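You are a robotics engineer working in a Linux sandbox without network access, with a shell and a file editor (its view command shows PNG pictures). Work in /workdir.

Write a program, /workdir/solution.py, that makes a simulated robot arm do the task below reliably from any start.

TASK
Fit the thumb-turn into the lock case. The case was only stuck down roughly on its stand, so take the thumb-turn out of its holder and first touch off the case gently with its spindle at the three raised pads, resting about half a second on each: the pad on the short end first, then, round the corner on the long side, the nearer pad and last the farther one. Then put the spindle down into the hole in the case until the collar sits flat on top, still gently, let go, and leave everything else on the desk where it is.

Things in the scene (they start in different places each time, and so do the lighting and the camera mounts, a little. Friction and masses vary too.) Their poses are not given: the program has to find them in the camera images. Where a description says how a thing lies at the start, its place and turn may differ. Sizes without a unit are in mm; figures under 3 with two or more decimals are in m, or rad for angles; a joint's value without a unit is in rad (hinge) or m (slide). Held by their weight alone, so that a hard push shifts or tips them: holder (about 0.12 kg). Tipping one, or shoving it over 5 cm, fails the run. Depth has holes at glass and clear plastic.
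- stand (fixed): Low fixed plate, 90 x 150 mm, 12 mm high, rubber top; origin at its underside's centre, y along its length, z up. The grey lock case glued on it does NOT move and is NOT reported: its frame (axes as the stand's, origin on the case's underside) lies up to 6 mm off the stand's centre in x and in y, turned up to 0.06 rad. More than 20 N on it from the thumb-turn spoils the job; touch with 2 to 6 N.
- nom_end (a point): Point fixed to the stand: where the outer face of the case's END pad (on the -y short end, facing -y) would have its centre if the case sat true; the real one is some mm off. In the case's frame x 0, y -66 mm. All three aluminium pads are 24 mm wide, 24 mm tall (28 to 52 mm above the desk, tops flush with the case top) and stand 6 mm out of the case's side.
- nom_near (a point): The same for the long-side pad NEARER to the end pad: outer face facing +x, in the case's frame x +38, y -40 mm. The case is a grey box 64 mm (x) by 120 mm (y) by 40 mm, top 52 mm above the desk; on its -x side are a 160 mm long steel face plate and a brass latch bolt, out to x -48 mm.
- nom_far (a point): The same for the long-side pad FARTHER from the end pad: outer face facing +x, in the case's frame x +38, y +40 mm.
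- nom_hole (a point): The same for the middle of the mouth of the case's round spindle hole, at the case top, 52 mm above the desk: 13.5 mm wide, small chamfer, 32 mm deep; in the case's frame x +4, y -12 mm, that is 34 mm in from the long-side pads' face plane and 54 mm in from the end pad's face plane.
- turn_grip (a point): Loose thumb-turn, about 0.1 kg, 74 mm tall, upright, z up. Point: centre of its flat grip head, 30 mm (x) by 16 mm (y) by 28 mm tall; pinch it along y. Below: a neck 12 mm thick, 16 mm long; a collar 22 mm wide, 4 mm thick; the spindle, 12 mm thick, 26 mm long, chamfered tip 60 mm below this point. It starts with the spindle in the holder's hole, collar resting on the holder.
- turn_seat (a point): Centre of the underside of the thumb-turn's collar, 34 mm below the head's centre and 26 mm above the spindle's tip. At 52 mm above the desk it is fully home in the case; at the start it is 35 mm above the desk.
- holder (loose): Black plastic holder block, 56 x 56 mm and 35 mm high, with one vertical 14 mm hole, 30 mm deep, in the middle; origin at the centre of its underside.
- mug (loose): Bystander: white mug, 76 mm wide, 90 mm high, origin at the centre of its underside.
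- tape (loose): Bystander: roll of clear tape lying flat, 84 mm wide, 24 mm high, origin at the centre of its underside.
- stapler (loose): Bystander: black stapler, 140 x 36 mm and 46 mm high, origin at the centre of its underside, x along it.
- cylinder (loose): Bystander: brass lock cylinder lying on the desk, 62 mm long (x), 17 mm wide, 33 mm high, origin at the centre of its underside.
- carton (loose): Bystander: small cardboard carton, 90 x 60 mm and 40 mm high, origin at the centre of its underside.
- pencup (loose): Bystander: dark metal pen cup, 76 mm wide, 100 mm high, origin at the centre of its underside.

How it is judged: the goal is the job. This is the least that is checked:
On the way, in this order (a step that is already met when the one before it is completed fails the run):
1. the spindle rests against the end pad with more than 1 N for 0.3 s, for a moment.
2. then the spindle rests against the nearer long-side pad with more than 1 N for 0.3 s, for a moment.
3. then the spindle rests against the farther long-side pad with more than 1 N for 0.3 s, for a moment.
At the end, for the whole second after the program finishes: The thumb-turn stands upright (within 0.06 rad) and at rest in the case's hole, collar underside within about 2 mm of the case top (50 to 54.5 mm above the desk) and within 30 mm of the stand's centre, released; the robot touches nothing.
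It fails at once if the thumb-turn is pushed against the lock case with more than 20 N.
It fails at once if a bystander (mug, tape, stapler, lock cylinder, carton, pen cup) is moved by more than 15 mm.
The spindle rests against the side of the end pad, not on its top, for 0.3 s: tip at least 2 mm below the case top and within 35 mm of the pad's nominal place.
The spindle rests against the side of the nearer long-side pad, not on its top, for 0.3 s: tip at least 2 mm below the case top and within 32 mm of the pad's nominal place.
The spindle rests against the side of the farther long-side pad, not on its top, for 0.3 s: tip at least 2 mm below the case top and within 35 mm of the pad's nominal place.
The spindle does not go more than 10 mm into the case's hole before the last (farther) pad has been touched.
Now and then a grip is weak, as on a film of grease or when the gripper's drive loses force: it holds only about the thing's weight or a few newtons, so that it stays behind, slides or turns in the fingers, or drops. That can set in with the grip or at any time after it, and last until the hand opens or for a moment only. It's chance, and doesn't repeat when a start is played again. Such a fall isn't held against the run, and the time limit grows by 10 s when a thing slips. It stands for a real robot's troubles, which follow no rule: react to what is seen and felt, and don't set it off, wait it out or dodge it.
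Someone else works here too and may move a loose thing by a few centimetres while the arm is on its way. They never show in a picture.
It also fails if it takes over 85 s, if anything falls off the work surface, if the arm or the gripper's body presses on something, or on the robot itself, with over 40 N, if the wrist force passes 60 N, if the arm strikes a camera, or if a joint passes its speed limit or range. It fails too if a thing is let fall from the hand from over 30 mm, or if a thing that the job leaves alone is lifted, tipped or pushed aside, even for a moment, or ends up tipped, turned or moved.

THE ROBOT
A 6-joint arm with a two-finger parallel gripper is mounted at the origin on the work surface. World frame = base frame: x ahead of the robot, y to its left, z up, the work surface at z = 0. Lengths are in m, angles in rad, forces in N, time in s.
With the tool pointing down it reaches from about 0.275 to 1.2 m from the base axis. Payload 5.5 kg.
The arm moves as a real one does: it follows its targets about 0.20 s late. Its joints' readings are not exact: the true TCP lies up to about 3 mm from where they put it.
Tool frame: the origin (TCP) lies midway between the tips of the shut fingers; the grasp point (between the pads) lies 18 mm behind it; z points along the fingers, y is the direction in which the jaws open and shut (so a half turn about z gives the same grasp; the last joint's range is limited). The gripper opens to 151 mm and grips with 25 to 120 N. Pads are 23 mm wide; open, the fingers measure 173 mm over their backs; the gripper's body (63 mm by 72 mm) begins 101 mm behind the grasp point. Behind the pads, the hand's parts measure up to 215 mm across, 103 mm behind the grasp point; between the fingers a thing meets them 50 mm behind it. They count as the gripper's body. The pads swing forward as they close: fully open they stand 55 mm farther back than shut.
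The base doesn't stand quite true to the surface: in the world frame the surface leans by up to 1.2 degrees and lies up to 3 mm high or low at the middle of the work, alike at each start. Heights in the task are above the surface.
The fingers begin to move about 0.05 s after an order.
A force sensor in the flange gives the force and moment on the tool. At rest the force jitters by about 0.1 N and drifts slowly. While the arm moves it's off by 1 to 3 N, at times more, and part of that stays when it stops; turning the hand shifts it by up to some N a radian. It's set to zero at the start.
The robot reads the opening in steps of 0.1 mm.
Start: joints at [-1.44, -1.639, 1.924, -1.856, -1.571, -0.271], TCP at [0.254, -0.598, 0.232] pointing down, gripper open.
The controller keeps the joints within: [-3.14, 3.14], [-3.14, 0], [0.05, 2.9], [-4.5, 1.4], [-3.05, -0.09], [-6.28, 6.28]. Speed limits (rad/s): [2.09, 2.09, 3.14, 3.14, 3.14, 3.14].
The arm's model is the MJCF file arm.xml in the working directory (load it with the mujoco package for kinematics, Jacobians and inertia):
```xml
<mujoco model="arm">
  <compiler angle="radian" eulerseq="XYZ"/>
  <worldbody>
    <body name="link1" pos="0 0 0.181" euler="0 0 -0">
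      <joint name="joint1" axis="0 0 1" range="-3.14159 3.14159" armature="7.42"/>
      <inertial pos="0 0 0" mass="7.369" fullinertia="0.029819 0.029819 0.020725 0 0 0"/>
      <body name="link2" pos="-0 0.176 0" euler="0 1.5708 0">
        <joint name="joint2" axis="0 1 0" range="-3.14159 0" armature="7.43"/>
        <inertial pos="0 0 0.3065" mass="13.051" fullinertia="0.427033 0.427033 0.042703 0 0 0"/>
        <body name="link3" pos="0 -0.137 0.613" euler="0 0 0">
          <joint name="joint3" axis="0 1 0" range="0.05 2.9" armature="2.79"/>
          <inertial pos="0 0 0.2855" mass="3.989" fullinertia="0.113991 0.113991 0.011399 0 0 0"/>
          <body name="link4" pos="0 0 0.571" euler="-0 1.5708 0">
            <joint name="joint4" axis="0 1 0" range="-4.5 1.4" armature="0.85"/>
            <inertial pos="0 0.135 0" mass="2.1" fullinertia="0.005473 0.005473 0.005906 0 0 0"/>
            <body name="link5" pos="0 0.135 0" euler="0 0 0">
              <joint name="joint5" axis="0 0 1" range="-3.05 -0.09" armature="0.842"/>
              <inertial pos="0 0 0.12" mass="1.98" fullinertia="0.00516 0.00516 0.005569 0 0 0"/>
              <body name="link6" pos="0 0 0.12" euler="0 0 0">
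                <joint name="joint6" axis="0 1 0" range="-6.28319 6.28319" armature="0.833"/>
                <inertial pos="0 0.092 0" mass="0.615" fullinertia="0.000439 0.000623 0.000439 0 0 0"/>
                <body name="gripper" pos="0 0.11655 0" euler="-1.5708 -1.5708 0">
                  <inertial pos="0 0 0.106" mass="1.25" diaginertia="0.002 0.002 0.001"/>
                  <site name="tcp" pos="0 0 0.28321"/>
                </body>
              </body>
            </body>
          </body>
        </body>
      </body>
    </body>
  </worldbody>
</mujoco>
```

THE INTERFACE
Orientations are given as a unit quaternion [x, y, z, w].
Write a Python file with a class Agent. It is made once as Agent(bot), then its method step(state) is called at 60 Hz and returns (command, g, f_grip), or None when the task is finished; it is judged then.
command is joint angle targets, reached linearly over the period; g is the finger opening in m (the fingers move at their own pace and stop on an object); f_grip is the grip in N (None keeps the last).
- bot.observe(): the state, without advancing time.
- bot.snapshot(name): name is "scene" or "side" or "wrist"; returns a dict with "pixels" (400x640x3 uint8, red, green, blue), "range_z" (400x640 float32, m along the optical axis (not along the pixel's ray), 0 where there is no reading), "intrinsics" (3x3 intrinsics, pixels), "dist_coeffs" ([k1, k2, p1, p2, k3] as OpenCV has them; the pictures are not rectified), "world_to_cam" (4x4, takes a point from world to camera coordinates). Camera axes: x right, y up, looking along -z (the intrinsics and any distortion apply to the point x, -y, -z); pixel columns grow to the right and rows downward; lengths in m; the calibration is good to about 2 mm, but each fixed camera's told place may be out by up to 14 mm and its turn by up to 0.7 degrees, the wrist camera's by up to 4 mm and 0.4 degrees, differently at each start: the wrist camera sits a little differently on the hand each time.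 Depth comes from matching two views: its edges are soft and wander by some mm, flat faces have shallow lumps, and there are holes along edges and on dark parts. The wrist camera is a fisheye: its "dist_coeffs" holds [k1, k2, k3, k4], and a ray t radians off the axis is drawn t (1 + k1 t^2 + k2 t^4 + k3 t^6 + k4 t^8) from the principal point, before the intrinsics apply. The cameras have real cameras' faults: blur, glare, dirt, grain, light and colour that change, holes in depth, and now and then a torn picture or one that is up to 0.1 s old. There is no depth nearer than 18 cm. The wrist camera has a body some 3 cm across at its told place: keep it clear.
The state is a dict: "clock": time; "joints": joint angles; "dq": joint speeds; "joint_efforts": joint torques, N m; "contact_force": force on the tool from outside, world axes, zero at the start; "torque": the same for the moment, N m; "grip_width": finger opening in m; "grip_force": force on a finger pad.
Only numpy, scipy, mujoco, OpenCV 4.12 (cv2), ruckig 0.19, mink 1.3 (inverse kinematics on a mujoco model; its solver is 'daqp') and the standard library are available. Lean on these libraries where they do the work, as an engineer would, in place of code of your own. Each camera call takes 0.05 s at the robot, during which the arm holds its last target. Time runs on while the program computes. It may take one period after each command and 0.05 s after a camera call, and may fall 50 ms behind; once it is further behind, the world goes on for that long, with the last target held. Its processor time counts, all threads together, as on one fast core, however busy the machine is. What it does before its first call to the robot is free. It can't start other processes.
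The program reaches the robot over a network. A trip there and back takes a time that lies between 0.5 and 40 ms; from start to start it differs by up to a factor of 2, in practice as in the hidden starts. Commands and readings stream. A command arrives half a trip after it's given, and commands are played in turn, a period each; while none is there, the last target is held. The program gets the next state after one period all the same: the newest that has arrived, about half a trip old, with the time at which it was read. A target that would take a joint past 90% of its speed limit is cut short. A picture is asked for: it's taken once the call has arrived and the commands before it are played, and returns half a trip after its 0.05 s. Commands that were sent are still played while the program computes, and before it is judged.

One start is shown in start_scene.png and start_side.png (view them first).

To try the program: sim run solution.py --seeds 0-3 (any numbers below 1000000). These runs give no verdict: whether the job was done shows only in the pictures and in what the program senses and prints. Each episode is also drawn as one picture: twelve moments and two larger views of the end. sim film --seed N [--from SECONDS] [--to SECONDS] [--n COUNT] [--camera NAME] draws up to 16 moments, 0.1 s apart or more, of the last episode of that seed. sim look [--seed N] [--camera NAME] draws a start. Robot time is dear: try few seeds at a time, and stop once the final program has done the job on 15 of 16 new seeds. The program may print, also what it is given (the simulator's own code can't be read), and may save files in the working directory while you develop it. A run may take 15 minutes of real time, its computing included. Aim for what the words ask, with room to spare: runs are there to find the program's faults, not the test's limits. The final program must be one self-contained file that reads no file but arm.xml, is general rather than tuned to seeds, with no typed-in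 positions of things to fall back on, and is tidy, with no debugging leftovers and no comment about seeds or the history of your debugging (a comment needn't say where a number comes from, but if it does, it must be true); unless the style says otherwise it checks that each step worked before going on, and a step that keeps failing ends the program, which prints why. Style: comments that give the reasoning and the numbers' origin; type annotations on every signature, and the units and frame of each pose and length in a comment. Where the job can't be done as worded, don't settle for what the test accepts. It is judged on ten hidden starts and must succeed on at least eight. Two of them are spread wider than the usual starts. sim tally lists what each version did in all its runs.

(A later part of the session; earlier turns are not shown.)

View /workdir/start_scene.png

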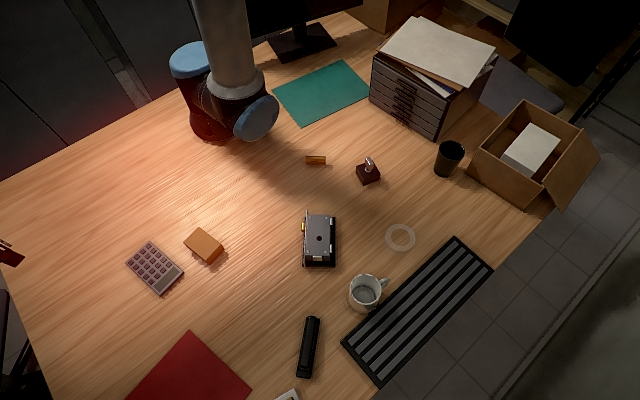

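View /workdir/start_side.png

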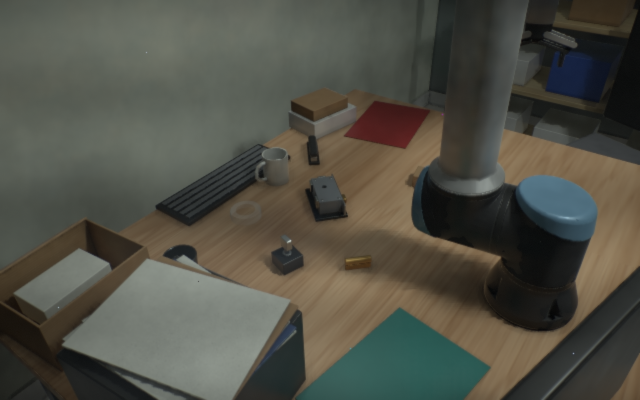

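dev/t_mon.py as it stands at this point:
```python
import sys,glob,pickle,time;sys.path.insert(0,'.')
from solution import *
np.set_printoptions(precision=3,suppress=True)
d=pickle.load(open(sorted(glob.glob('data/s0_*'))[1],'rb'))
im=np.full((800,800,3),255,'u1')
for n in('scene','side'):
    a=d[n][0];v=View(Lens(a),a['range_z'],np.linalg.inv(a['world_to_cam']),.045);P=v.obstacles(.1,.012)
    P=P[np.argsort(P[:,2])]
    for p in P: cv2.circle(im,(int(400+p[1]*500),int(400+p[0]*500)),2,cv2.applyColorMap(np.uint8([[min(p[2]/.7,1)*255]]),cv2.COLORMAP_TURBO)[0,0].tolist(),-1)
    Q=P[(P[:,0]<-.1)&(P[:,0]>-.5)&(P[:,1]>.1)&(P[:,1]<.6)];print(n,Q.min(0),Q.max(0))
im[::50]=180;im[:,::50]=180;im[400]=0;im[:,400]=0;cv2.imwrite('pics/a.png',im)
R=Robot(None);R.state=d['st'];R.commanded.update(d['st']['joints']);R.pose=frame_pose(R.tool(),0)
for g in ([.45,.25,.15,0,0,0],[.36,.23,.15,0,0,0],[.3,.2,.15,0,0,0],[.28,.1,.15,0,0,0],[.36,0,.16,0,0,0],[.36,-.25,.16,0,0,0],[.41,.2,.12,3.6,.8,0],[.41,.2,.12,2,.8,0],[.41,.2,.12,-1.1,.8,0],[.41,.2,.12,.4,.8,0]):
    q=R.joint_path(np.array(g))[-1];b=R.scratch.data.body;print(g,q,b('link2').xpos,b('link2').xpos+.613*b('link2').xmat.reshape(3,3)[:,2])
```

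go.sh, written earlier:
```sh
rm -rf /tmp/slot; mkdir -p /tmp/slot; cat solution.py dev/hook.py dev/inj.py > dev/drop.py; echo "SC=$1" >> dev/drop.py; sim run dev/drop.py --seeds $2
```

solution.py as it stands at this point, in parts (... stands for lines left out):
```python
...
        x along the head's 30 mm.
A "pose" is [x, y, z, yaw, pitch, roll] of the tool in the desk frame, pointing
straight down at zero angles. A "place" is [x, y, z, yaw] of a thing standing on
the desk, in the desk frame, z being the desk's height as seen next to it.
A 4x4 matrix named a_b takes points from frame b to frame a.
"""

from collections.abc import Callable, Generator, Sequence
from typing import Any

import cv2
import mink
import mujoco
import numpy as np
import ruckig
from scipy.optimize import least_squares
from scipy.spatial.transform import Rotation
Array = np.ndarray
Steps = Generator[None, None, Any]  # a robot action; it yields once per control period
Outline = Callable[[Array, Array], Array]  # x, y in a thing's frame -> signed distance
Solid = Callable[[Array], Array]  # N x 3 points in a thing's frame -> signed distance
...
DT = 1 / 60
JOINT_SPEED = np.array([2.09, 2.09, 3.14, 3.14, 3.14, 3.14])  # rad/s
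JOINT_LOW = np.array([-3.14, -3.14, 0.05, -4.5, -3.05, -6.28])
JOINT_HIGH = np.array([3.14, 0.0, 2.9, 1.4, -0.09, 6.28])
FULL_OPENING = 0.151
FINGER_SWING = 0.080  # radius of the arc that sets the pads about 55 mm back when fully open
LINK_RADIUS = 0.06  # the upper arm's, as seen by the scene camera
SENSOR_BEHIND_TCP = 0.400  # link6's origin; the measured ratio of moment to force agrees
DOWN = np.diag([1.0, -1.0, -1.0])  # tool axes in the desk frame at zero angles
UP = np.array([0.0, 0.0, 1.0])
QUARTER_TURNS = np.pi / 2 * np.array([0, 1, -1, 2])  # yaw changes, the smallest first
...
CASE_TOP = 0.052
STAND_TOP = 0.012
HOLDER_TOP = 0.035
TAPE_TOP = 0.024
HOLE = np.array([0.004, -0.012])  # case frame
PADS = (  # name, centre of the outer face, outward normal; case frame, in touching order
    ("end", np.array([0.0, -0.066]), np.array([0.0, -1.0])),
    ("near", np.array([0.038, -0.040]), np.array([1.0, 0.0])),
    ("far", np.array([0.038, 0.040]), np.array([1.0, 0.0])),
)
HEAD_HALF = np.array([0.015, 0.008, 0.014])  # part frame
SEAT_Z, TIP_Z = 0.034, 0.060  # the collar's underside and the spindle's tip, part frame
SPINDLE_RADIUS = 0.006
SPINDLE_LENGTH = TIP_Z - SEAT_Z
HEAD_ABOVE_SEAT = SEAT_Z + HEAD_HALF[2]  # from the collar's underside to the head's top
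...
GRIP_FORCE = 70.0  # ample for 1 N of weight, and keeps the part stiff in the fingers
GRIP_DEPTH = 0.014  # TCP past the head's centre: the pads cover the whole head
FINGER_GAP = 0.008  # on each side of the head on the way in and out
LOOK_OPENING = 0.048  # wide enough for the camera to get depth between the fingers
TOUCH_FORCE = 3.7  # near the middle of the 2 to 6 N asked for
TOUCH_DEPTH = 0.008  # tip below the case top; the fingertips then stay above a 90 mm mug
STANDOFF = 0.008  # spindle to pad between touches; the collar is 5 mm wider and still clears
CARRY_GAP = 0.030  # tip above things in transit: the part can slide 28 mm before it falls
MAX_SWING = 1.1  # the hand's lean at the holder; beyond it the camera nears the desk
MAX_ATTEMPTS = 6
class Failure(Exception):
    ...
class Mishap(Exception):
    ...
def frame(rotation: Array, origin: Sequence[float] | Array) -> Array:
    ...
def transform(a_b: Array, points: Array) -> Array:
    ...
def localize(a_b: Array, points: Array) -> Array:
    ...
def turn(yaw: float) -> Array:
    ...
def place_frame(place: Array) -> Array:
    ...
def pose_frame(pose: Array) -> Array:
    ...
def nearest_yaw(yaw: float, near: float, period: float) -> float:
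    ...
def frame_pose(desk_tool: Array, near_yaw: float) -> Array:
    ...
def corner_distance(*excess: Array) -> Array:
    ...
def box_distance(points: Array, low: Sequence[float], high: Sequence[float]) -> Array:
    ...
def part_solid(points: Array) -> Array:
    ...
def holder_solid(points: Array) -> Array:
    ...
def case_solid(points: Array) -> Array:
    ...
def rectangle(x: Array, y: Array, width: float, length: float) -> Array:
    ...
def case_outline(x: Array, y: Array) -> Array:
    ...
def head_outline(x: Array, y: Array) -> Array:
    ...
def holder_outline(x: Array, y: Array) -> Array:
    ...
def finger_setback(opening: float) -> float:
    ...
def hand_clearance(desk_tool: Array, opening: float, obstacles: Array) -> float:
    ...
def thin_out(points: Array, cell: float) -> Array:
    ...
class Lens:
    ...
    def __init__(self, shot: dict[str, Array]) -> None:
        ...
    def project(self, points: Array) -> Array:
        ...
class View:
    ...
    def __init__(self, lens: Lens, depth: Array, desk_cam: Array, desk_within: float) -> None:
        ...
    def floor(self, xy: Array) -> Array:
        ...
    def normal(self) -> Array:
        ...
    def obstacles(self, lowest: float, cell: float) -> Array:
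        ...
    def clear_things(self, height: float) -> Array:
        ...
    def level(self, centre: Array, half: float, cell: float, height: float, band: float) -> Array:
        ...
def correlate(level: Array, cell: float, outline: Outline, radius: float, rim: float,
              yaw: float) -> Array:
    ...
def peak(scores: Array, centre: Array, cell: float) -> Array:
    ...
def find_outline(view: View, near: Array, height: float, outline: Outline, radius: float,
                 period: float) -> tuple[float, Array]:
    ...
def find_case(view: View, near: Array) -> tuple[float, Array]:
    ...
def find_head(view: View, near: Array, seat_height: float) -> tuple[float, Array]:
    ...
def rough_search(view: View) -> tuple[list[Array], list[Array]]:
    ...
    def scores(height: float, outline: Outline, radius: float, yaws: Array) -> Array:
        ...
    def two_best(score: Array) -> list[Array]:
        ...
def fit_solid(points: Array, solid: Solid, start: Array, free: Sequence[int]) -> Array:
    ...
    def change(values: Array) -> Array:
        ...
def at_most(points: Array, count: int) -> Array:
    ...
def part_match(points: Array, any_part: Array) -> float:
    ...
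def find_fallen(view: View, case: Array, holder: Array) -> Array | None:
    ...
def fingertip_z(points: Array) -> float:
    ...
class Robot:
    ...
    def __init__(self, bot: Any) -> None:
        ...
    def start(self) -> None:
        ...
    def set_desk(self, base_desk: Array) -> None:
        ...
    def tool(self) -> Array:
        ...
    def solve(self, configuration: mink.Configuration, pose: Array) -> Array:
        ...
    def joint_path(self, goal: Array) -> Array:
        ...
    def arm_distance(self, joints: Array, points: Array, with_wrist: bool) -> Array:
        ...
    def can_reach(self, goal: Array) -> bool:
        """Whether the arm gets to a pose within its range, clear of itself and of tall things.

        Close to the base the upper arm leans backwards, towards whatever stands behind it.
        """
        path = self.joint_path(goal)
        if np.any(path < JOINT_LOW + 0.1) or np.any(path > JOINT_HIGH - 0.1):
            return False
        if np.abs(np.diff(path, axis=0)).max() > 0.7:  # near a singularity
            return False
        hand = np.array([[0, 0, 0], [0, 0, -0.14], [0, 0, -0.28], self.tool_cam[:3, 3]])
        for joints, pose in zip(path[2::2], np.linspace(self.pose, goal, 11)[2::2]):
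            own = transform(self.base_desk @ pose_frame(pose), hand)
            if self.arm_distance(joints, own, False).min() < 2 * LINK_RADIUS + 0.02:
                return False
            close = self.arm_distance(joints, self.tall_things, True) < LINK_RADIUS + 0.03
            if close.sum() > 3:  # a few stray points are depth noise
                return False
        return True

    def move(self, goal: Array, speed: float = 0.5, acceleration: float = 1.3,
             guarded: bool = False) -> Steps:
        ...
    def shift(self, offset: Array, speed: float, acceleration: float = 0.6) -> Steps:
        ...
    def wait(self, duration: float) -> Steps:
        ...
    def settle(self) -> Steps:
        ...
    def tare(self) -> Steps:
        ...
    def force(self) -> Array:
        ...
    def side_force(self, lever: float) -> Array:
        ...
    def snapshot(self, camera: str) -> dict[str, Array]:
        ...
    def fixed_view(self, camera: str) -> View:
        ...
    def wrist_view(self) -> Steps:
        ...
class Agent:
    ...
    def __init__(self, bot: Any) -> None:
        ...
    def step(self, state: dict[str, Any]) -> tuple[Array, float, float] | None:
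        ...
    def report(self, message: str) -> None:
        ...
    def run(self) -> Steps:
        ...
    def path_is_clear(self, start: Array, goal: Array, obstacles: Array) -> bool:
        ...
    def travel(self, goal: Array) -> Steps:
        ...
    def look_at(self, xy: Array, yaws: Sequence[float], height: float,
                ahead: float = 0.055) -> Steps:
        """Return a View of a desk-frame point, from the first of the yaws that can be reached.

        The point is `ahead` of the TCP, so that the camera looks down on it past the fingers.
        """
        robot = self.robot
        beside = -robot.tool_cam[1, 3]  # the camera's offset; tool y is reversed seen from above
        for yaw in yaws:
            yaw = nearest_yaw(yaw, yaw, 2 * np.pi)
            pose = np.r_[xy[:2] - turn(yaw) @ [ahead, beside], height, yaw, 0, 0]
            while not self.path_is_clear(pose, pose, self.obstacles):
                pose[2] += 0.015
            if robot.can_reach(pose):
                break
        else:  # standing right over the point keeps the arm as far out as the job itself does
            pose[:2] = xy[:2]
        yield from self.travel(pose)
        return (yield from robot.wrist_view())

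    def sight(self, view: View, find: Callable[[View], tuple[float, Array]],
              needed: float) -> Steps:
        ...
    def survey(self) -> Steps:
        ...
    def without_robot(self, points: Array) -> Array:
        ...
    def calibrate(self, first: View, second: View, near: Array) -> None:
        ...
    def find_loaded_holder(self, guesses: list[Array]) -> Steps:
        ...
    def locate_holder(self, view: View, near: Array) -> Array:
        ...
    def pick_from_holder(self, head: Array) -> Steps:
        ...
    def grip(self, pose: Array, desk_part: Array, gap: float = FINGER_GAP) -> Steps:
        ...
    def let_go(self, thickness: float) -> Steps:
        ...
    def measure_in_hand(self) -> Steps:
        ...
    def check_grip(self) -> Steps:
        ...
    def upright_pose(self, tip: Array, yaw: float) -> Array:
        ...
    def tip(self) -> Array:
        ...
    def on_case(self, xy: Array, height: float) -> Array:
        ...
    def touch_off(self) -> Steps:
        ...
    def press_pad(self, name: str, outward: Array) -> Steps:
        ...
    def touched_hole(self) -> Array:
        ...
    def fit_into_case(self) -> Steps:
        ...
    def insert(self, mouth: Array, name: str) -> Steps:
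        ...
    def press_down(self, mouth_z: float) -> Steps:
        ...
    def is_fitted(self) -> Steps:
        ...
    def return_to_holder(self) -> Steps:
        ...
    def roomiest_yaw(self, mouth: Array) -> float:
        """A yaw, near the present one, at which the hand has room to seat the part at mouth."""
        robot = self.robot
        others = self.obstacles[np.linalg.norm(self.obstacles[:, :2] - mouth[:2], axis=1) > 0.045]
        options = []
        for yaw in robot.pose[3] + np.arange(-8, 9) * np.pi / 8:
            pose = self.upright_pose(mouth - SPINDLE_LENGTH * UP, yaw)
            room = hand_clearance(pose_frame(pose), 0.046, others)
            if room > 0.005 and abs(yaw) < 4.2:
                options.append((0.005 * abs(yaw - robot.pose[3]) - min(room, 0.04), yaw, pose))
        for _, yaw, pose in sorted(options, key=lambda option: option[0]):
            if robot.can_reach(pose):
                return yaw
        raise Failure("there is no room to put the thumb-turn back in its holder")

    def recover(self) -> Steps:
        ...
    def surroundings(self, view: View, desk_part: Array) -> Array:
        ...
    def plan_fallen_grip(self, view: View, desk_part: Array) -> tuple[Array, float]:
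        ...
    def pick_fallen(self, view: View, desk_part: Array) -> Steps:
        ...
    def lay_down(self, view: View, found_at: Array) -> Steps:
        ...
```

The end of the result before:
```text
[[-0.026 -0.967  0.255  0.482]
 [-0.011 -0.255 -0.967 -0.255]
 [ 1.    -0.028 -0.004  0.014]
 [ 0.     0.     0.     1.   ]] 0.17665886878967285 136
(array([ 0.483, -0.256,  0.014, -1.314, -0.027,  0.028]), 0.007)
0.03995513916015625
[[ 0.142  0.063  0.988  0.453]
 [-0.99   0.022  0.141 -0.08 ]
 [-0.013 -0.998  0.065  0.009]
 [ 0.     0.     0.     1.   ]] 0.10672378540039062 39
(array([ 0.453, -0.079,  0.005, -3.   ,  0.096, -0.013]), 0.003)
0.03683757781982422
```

```bash
cd /workdir; bash dev/go.sh "[(1,1.5,20),(1,1.5,21),(2,1.2,20),(3,1.2,20)]" 25,26,28,29
```

```text
seed 25: stopped at 30.46 s: the arm or the gripper's body pressed on something with over 40 N (arm upper on monitor_c0) (30.46 s, 0.59 s of it while the program computed)
  peaks (forces smoothed over 0.04 s; joint_speed as a share of its limit): {'wrist_N': 5.32, 'joint_speed': 0.71}
  printed:
    scenario (1, 1.5, 21)
     18.3 s  rested on the end pad with 2.9 N
     20.3 s  the thumb-turn left the fingers
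     21.8 s  picking up the fallen thumb-turn
seed 26: ran (76.81 s, 0.69 s of it while the program computed)
  peaks (forces smoothed over 0.04 s; joint_speed as a share of its limit): {'wrist_N': 5.89, 'joint_speed': 0.71}
  printed:
    scenario (1, 1.5, 20)
     12.0 s  the thumb-turn left the fingers
     23.8 s  rested on the end pad with 3.4 N
     25.8 s  the thumb-turn left the fingers
     27.3 s  picking up the fallen thumb-turn
     44.6 s  seated in the holder, spindle 26.2 mm in
     59.5 s  rested on the near pad with 2.9 N
     64.0 s  rested on the far pad with 3.0 N
     64.9 s  touch-vision [-0.16 -0.43]
     73.4 s  seated in the case, spindle 26.3 mm in
     75.4 s  done: the thumb-turn is seated in the case
    data/r_1799214343.865.pkl scores 0.77 0.87 0.71 0.68 0.67 0.70 0.73 case [0.471 0.031 0.    6.03 ] holder [ 0.58   0.148 -0.001  0.57 ] cam [ 102.7  -20.8 -221.5] z -0.0019
    inhand (0.6 -13.2 0.00) (0.6 -13.2 0.00) (-4.7 -3.0 0.88) (-4.7 -3.0 0.88) (-4.7 -3.0 0.88) (-4.7 -3.1 0.88) (0.3 -13.2 0.01) (0.3 -13.2 0.00) (0.3 -13.2 0.01) (0.4 -13.2 0.00) (0.3 -13.2 0.01) (0.4 -13.3 0.01)
seed 28: ran (72.64 s, 0.63 s of it while the program computed)
  peaks (forces smoothed over 0.04 s; joint_speed as a share of its limit): {'wrist_N': 4.39, 'joint_speed': 0.71}
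  printed:
    scenario (2, 1.2, 20)
     18.4 s  rested on the end pad with 3.2 N
     23.7 s  rested on the near pad with 2.9 N
     25.4 s  the thumb-turn left the fingers
     26.9 s  picking up the fallen thumb-turn
     44.5 s  seated in the holder, spindle 26.2 mm in
     59.1 s  rested on the far pad with 2.9 N
     60.0 s  touch-vision [-0.53 -0.38]
     69.2 s  seated in the case, spindle 27.3 mm in
     71.3 s  done: the thumb-turn is seated in the case
    data/r_1799214332.400.pkl scores 0.75 0.87 0.71 0.68 0.70 0.74 case [0.611 0.112 0.    6.175] holder [ 6.100e-01  3.460e-01 -1.000e-03  1.502e+00] cam [  98.4  -18.4 -223.1] z -0.0032
    inhand (0.6 -13.3 0.01) (0.7 -13.3 0.01) (0.5 -13.2 0.01) (-5.1 -3.1 0.88) (-5.1 -3.2 0.88) (-5.0 -3.3 0.88) (-5.1 -3.2 0.89) (0.5 -13.4 0.01) (0.6 -13.4 0.00) (0.5 -13.4 0.00) (0.5 -13.4 0.00) (0.8 -13.4 0.02)
seed 29: ran (71.12 s, 0.91 s of it while the program computed)
  peaks (forces smoothed over 0.04 s; joint_speed as a share of its limit): {'wrist_N': 5.78, 'joint_speed': 0.71}
  printed:
    scenario (3, 1.2, 20)
     18.5 s  rested on the end pad with 2.9 N
     23.8 s  rested on the near pad with 3.2 N
     28.1 s  rested on the far pad with 3.3 N
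     29.0 s  touch-vision [-0.46 -0.12]
     29.9 s  the thumb-turn left the fingers
     33.5 s  picking up the fallen thumb-turn
     49.7 s  seated in the holder, spindle 26.2 mm in
     57.7 s  touch-vision [-0.46 -0.12]
     67.7 s  seated in the case, spindle 26.5 mm in
     69.8 s  done: the thumb-turn is seated in the case
    data/r_1799214335.375.pkl scores 0.74 0.84 0.71 0.68 0.66 0.73 case [ 0.478 -0.036  0.     0.658] holder [ 0.596  0.296 -0.002  0.208] cam [ 100.7  -21.1 -220. ] z -0.0015
    inhand (0.7 -13.2 -0.01) (0.6 -13.2 -0.00) (0.7 -13.2 -0.01) (0.9 -13.2 -0.01) (0.7 -13.2 -0.01) (0.7 -9.5 -0.01) (0.8 -9.4 -0.01) (0.8 -9.4 -0.01) (0.7 -9.5 0.00) (0.6 -13.2 -0.01) (0.6 -13.2 -0.01) (0.5 -13.3 -0.01) (0.5 -13.3 0.00)
seed 25 drawn, picture: /workdir/pics/film_32_25.png
seed 26 drawn, picture: /workdir/pics/film_32_26.png
seed 28 drawn, picture: /workdir/pics/film_32_28.png
seed 29 drawn, picture: /workdir/pics/film_32_29.png
4 run
```

View /workdir/pics/film_32_25.png

```bash
cd /workdir; cat > dev/t_mon.py <<'E'
import sys,glob,pickle,time;sys.path.insert(0,'.')
from solution import *
np.set_printoptions(precision=3,suppress=True)
for f in sorted(glob.glob('data/r_*'))[-8:]:
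  D=pickle.load(open(f,'rb'))
  for a in D['shots'][1:3]:
    if a['cam']=='wrist':continue
    v=View(Lens(a),a['range_z'],np.linalg.inv(a['world_to_cam']),.045);P=v.obstacles(.12,.02)
    Q=P[(P[:,0]<-.05)&(P[:,0]>-.5)&(P[:,1]>.15)&(P[:,1]<.8)];print(f,a['cam'],len(Q),len(Q) and (Q.min(0),Q.max(0)))
a=[a for a in pickle.load(open('data/r_1799214125.578.pkl','rb'))['shots'] if a['cam']=='side'][0]
im=cv2.applyColorMap(np.clip(a['range_z']/1.5*255,0,255).astype('u1'),cv2.COLORMAP_TURBO);cv2.imwrite('pics/a.png',np.hstack([a['pixels'][...,::-1],im]))
E
python dev/t_mon.py
```

View /workdir/pics/a.png

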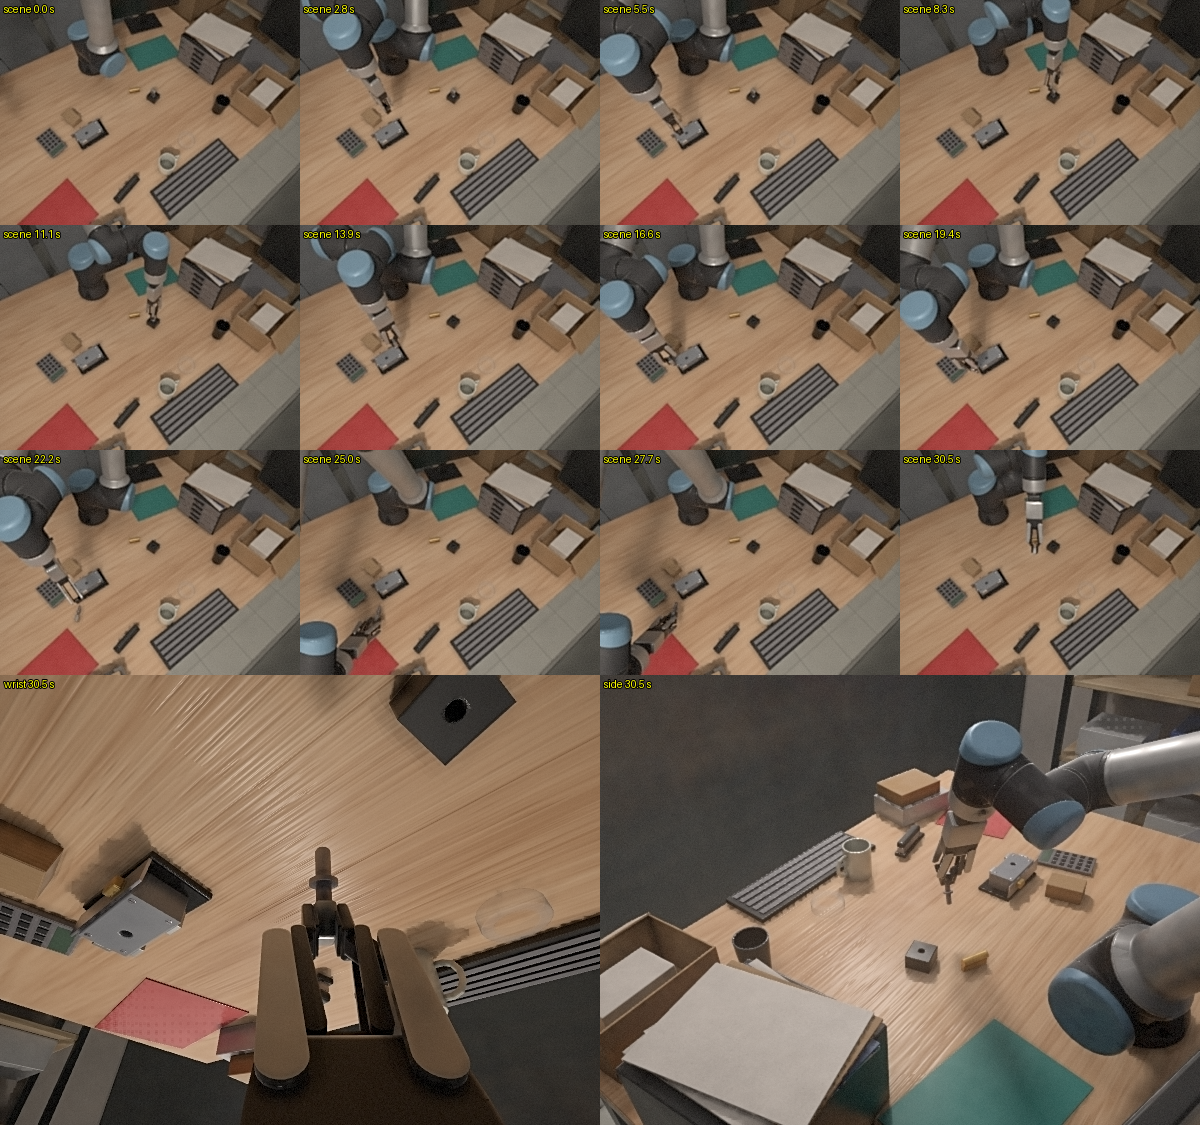

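```text
data/r_1799213894.249.pkl scene 131 (array([-0.169,  0.252,  0.126]), array([-0.052,  0.702,  0.242]))
data/r_1799214115.442.pkl scene 145 (array([-0.162,  0.219,  0.121]), array([-0.052,  0.682,  0.259]))
data/r_1799214115.442.pkl side 199 (array([-0.204,  0.174,  0.139]), array([-0.065,  0.56 ,  0.415]))
data/r_1799214125.578.pkl scene 115 (array([-0.166,  0.256,  0.127]), array([-0.053,  0.661,  0.229]))
data/r_1799214125.578.pkl side 154 (array([-0.209,  0.202,  0.135]), array([-0.088,  0.561,  0.416]))
data/r_1799214147.670.pkl scene 128 (array([-0.164,  0.236,  0.124]), array([-0.053,  0.705,  0.278]))
data/r_1799214147.670.pkl side 193 (array([-0.196,  0.195,  0.135]), array([-0.079,  0.566,  0.417]))
data/r_1799214150.917.pkl scene 157 (array([-0.153,  0.249,  0.132]), array([-0.05 ,  0.68 ,  0.259]))
data/r_1799214150.917.pkl side 186 (array([-0.214,  0.182,  0.122]), array([-0.075,  0.58 ,  0.416]))
data/r_1799214332.400.pkl scene 145 (array([-0.162,  0.219,  0.121]), array([-0.052,  0.682,  0.259]))
data/r_1799214332.400.pkl side 195 (array([-0.21 ,  0.154,  0.129]), array([-0.074,  0.561,  0.415]))
data/r_1799214335.375.pkl scene 153 (array([-0.149,  0.247,  0.127]), array([-0.052,  0.626,  0.257]))
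data/r_1799214335.375.pkl side 136 (array([-0.206,  0.205,  0.135]), array([-0.092,  0.541,  0.416]))
data/r_1799214343.865.pkl scene 128 (array([-0.164,  0.236,  0.124]), array([-0.053,  0.705,  0.278]))
data/r_1799214343.865.pkl side 193 (array([-0.196,  0.195,  0.135]), array([-0.079,  0.566,  0.417]))
```

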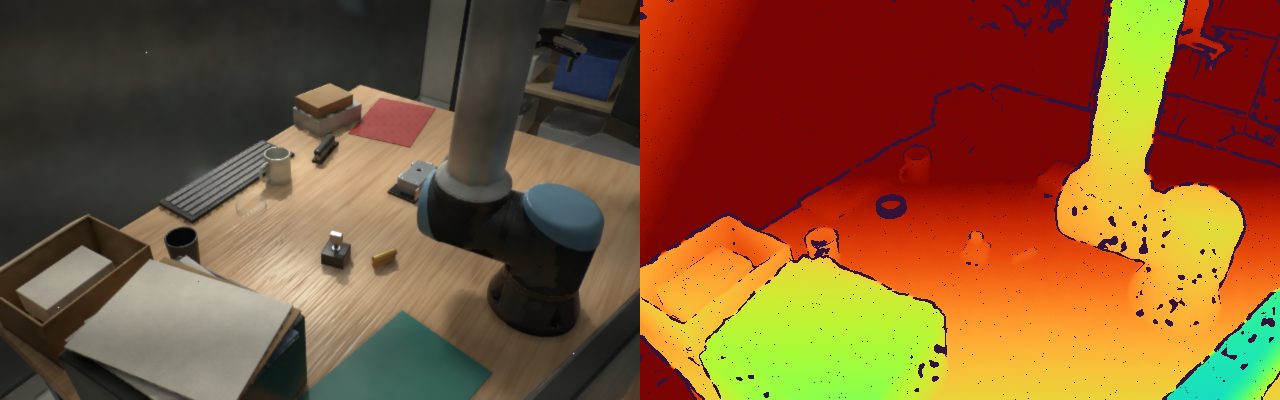

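```bash
cd /workdir; cat dev/ed.py - > /tmp/e.py <<'E'
rep("""        hand = np.array([[0, 0, 0], [0, 0, -0.14]""","""        # A leaning hand has other yaws to choose from, so it need not use that space at all.
        if np.abs(goal[4:]).max() > 0.3 and path[:, 1].min() < min(path[0, 1] - 0.05, -1.95):
            return False
        hand = np.array([[0, 0, 0], [0, 0, -0.14]""")
rep("zip(path[2::2], np.linspace(self.pose, goal, 11)[2::2])","zip(path[1:], np.linspace(self.pose, goal, len(path))[1:])")
rep("LINK_RADIUS + 0.03","LINK_RADIUS + 0.02")
rep("""            if robot.can_reach(pose):
                return yaw""","""            if robot.can_reach(pose) and robot.can_reach(pose + np.r_[0.1 * UP, 0, 0, 0]):
                return yaw""")
between("        for yaw in yaws:\n","        yield from self.travel(pose)\n        return (yield",'''        outward = xy[:2] / np.linalg.norm(xy[:2])
        # Standing farther from the base gives the upper arm room, and the view is wide enough.
        for extra, yaw in itertools.product((0.0, 0.03, 0.06), yaws):
            tcp = xy[:2] - turn(yaw) @ [ahead, beside] + extra * outward
            pose = np.r_[tcp, height, nearest_yaw(yaw, yaw, 2 * np.pi), 0, 0]
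            while not self.path_is_clear(pose, pose, self.obstacles):
                pose[2] += 0.015
            if robot.can_reach(pose):
                break
''')
rep("from collections.abc","import itertools\nfrom collections.abc")
save()
E
python /tmp/e.py
cat > dev/t_mon.py <<'E'
import sys,glob,pickle,time;sys.path.insert(0,'.')
from solution import *
np.set_printoptions(precision=3,suppress=True,linewidth=150)
D=pickle.load(open('data/r_1799214343.865.pkl','rb'));A=Agent(None);R=A.robot
q=np.array([-1.44,-1.639,1.924,-1.856,-1.571,-.271]);R.state={'joints':q};R.commanded.update(q);R.pose=frame_pose(R.tool(),0)
R.tool_cam=D['shots'][0]['tool_cam'];R.tool_cam[:3,3]=[.1,-.02,-.22]
P=np.vstack([A.without_robot(View(Lens(a),a['range_z'],np.linalg.inv(a['world_to_cam']),.045).obstacles(.12,.02)) for a in D['shots'][1:3]]);R.tall_things=P;print(len(P))
for z in(.09,.16):
  for x in(.32,.35,.38,.41,.44):
    print(z,x,np.array([np.sort(R.arm_distance(R.joint_path(np.array([x,y,z,0,0,0]))[-1],P,True))[3] for y in np.arange(-.2,.41,.05)]))
t=time.time();print(R.can_reach(np.array([.42,-.2,.16,-1.57,0,0])),time.time()-t)
E
python dev/t_mon.py
```

```text
1201
0.09 0.32 [0.161 0.167 0.142 0.104 0.079 0.076 0.083 0.082 0.085 0.092 0.1   0.106 0.111]
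0.09 0.35 [0.161 0.168 0.157 0.124 0.103 0.1   0.093 0.09  0.089 0.094 0.098 0.103 0.106]
0.09 0.38 [0.161 0.161 0.161 0.143 0.128 0.114 0.105 0.099 0.096 0.097 0.099 0.101 0.104]
0.09 0.41 [0.161 0.161 0.161 0.159 0.139 0.126 0.118 0.107 0.103 0.101 0.101 0.101 0.103]
0.09 0.44 [0.161 0.161 0.161 0.161 0.146 0.129 0.126 0.116 0.11  0.106 0.102 0.101 0.103]
0.16 0.32 [0.186 0.17  0.127 0.088 0.066 0.067 0.075 0.078 0.084 0.092 0.101 0.106 0.113]
0.16 0.35 [0.184 0.177 0.14  0.106 0.087 0.088 0.086 0.084 0.086 0.092 0.098 0.104 0.109]
0.16 0.38 [0.183 0.186 0.155 0.125 0.104 0.103 0.094 0.091 0.09  0.093 0.097 0.102 0.105]
0.16 0.41 [0.183 0.178 0.167 0.142 0.124 0.113 0.108 0.099 0.096 0.096 0.098 0.101 0.103]
0.16 0.44 [0.184 0.177 0.175 0.156 0.137 0.126 0.115 0.107 0.102 0.1   0.1   0.101 0.102]
True 0.005658149719238281
```

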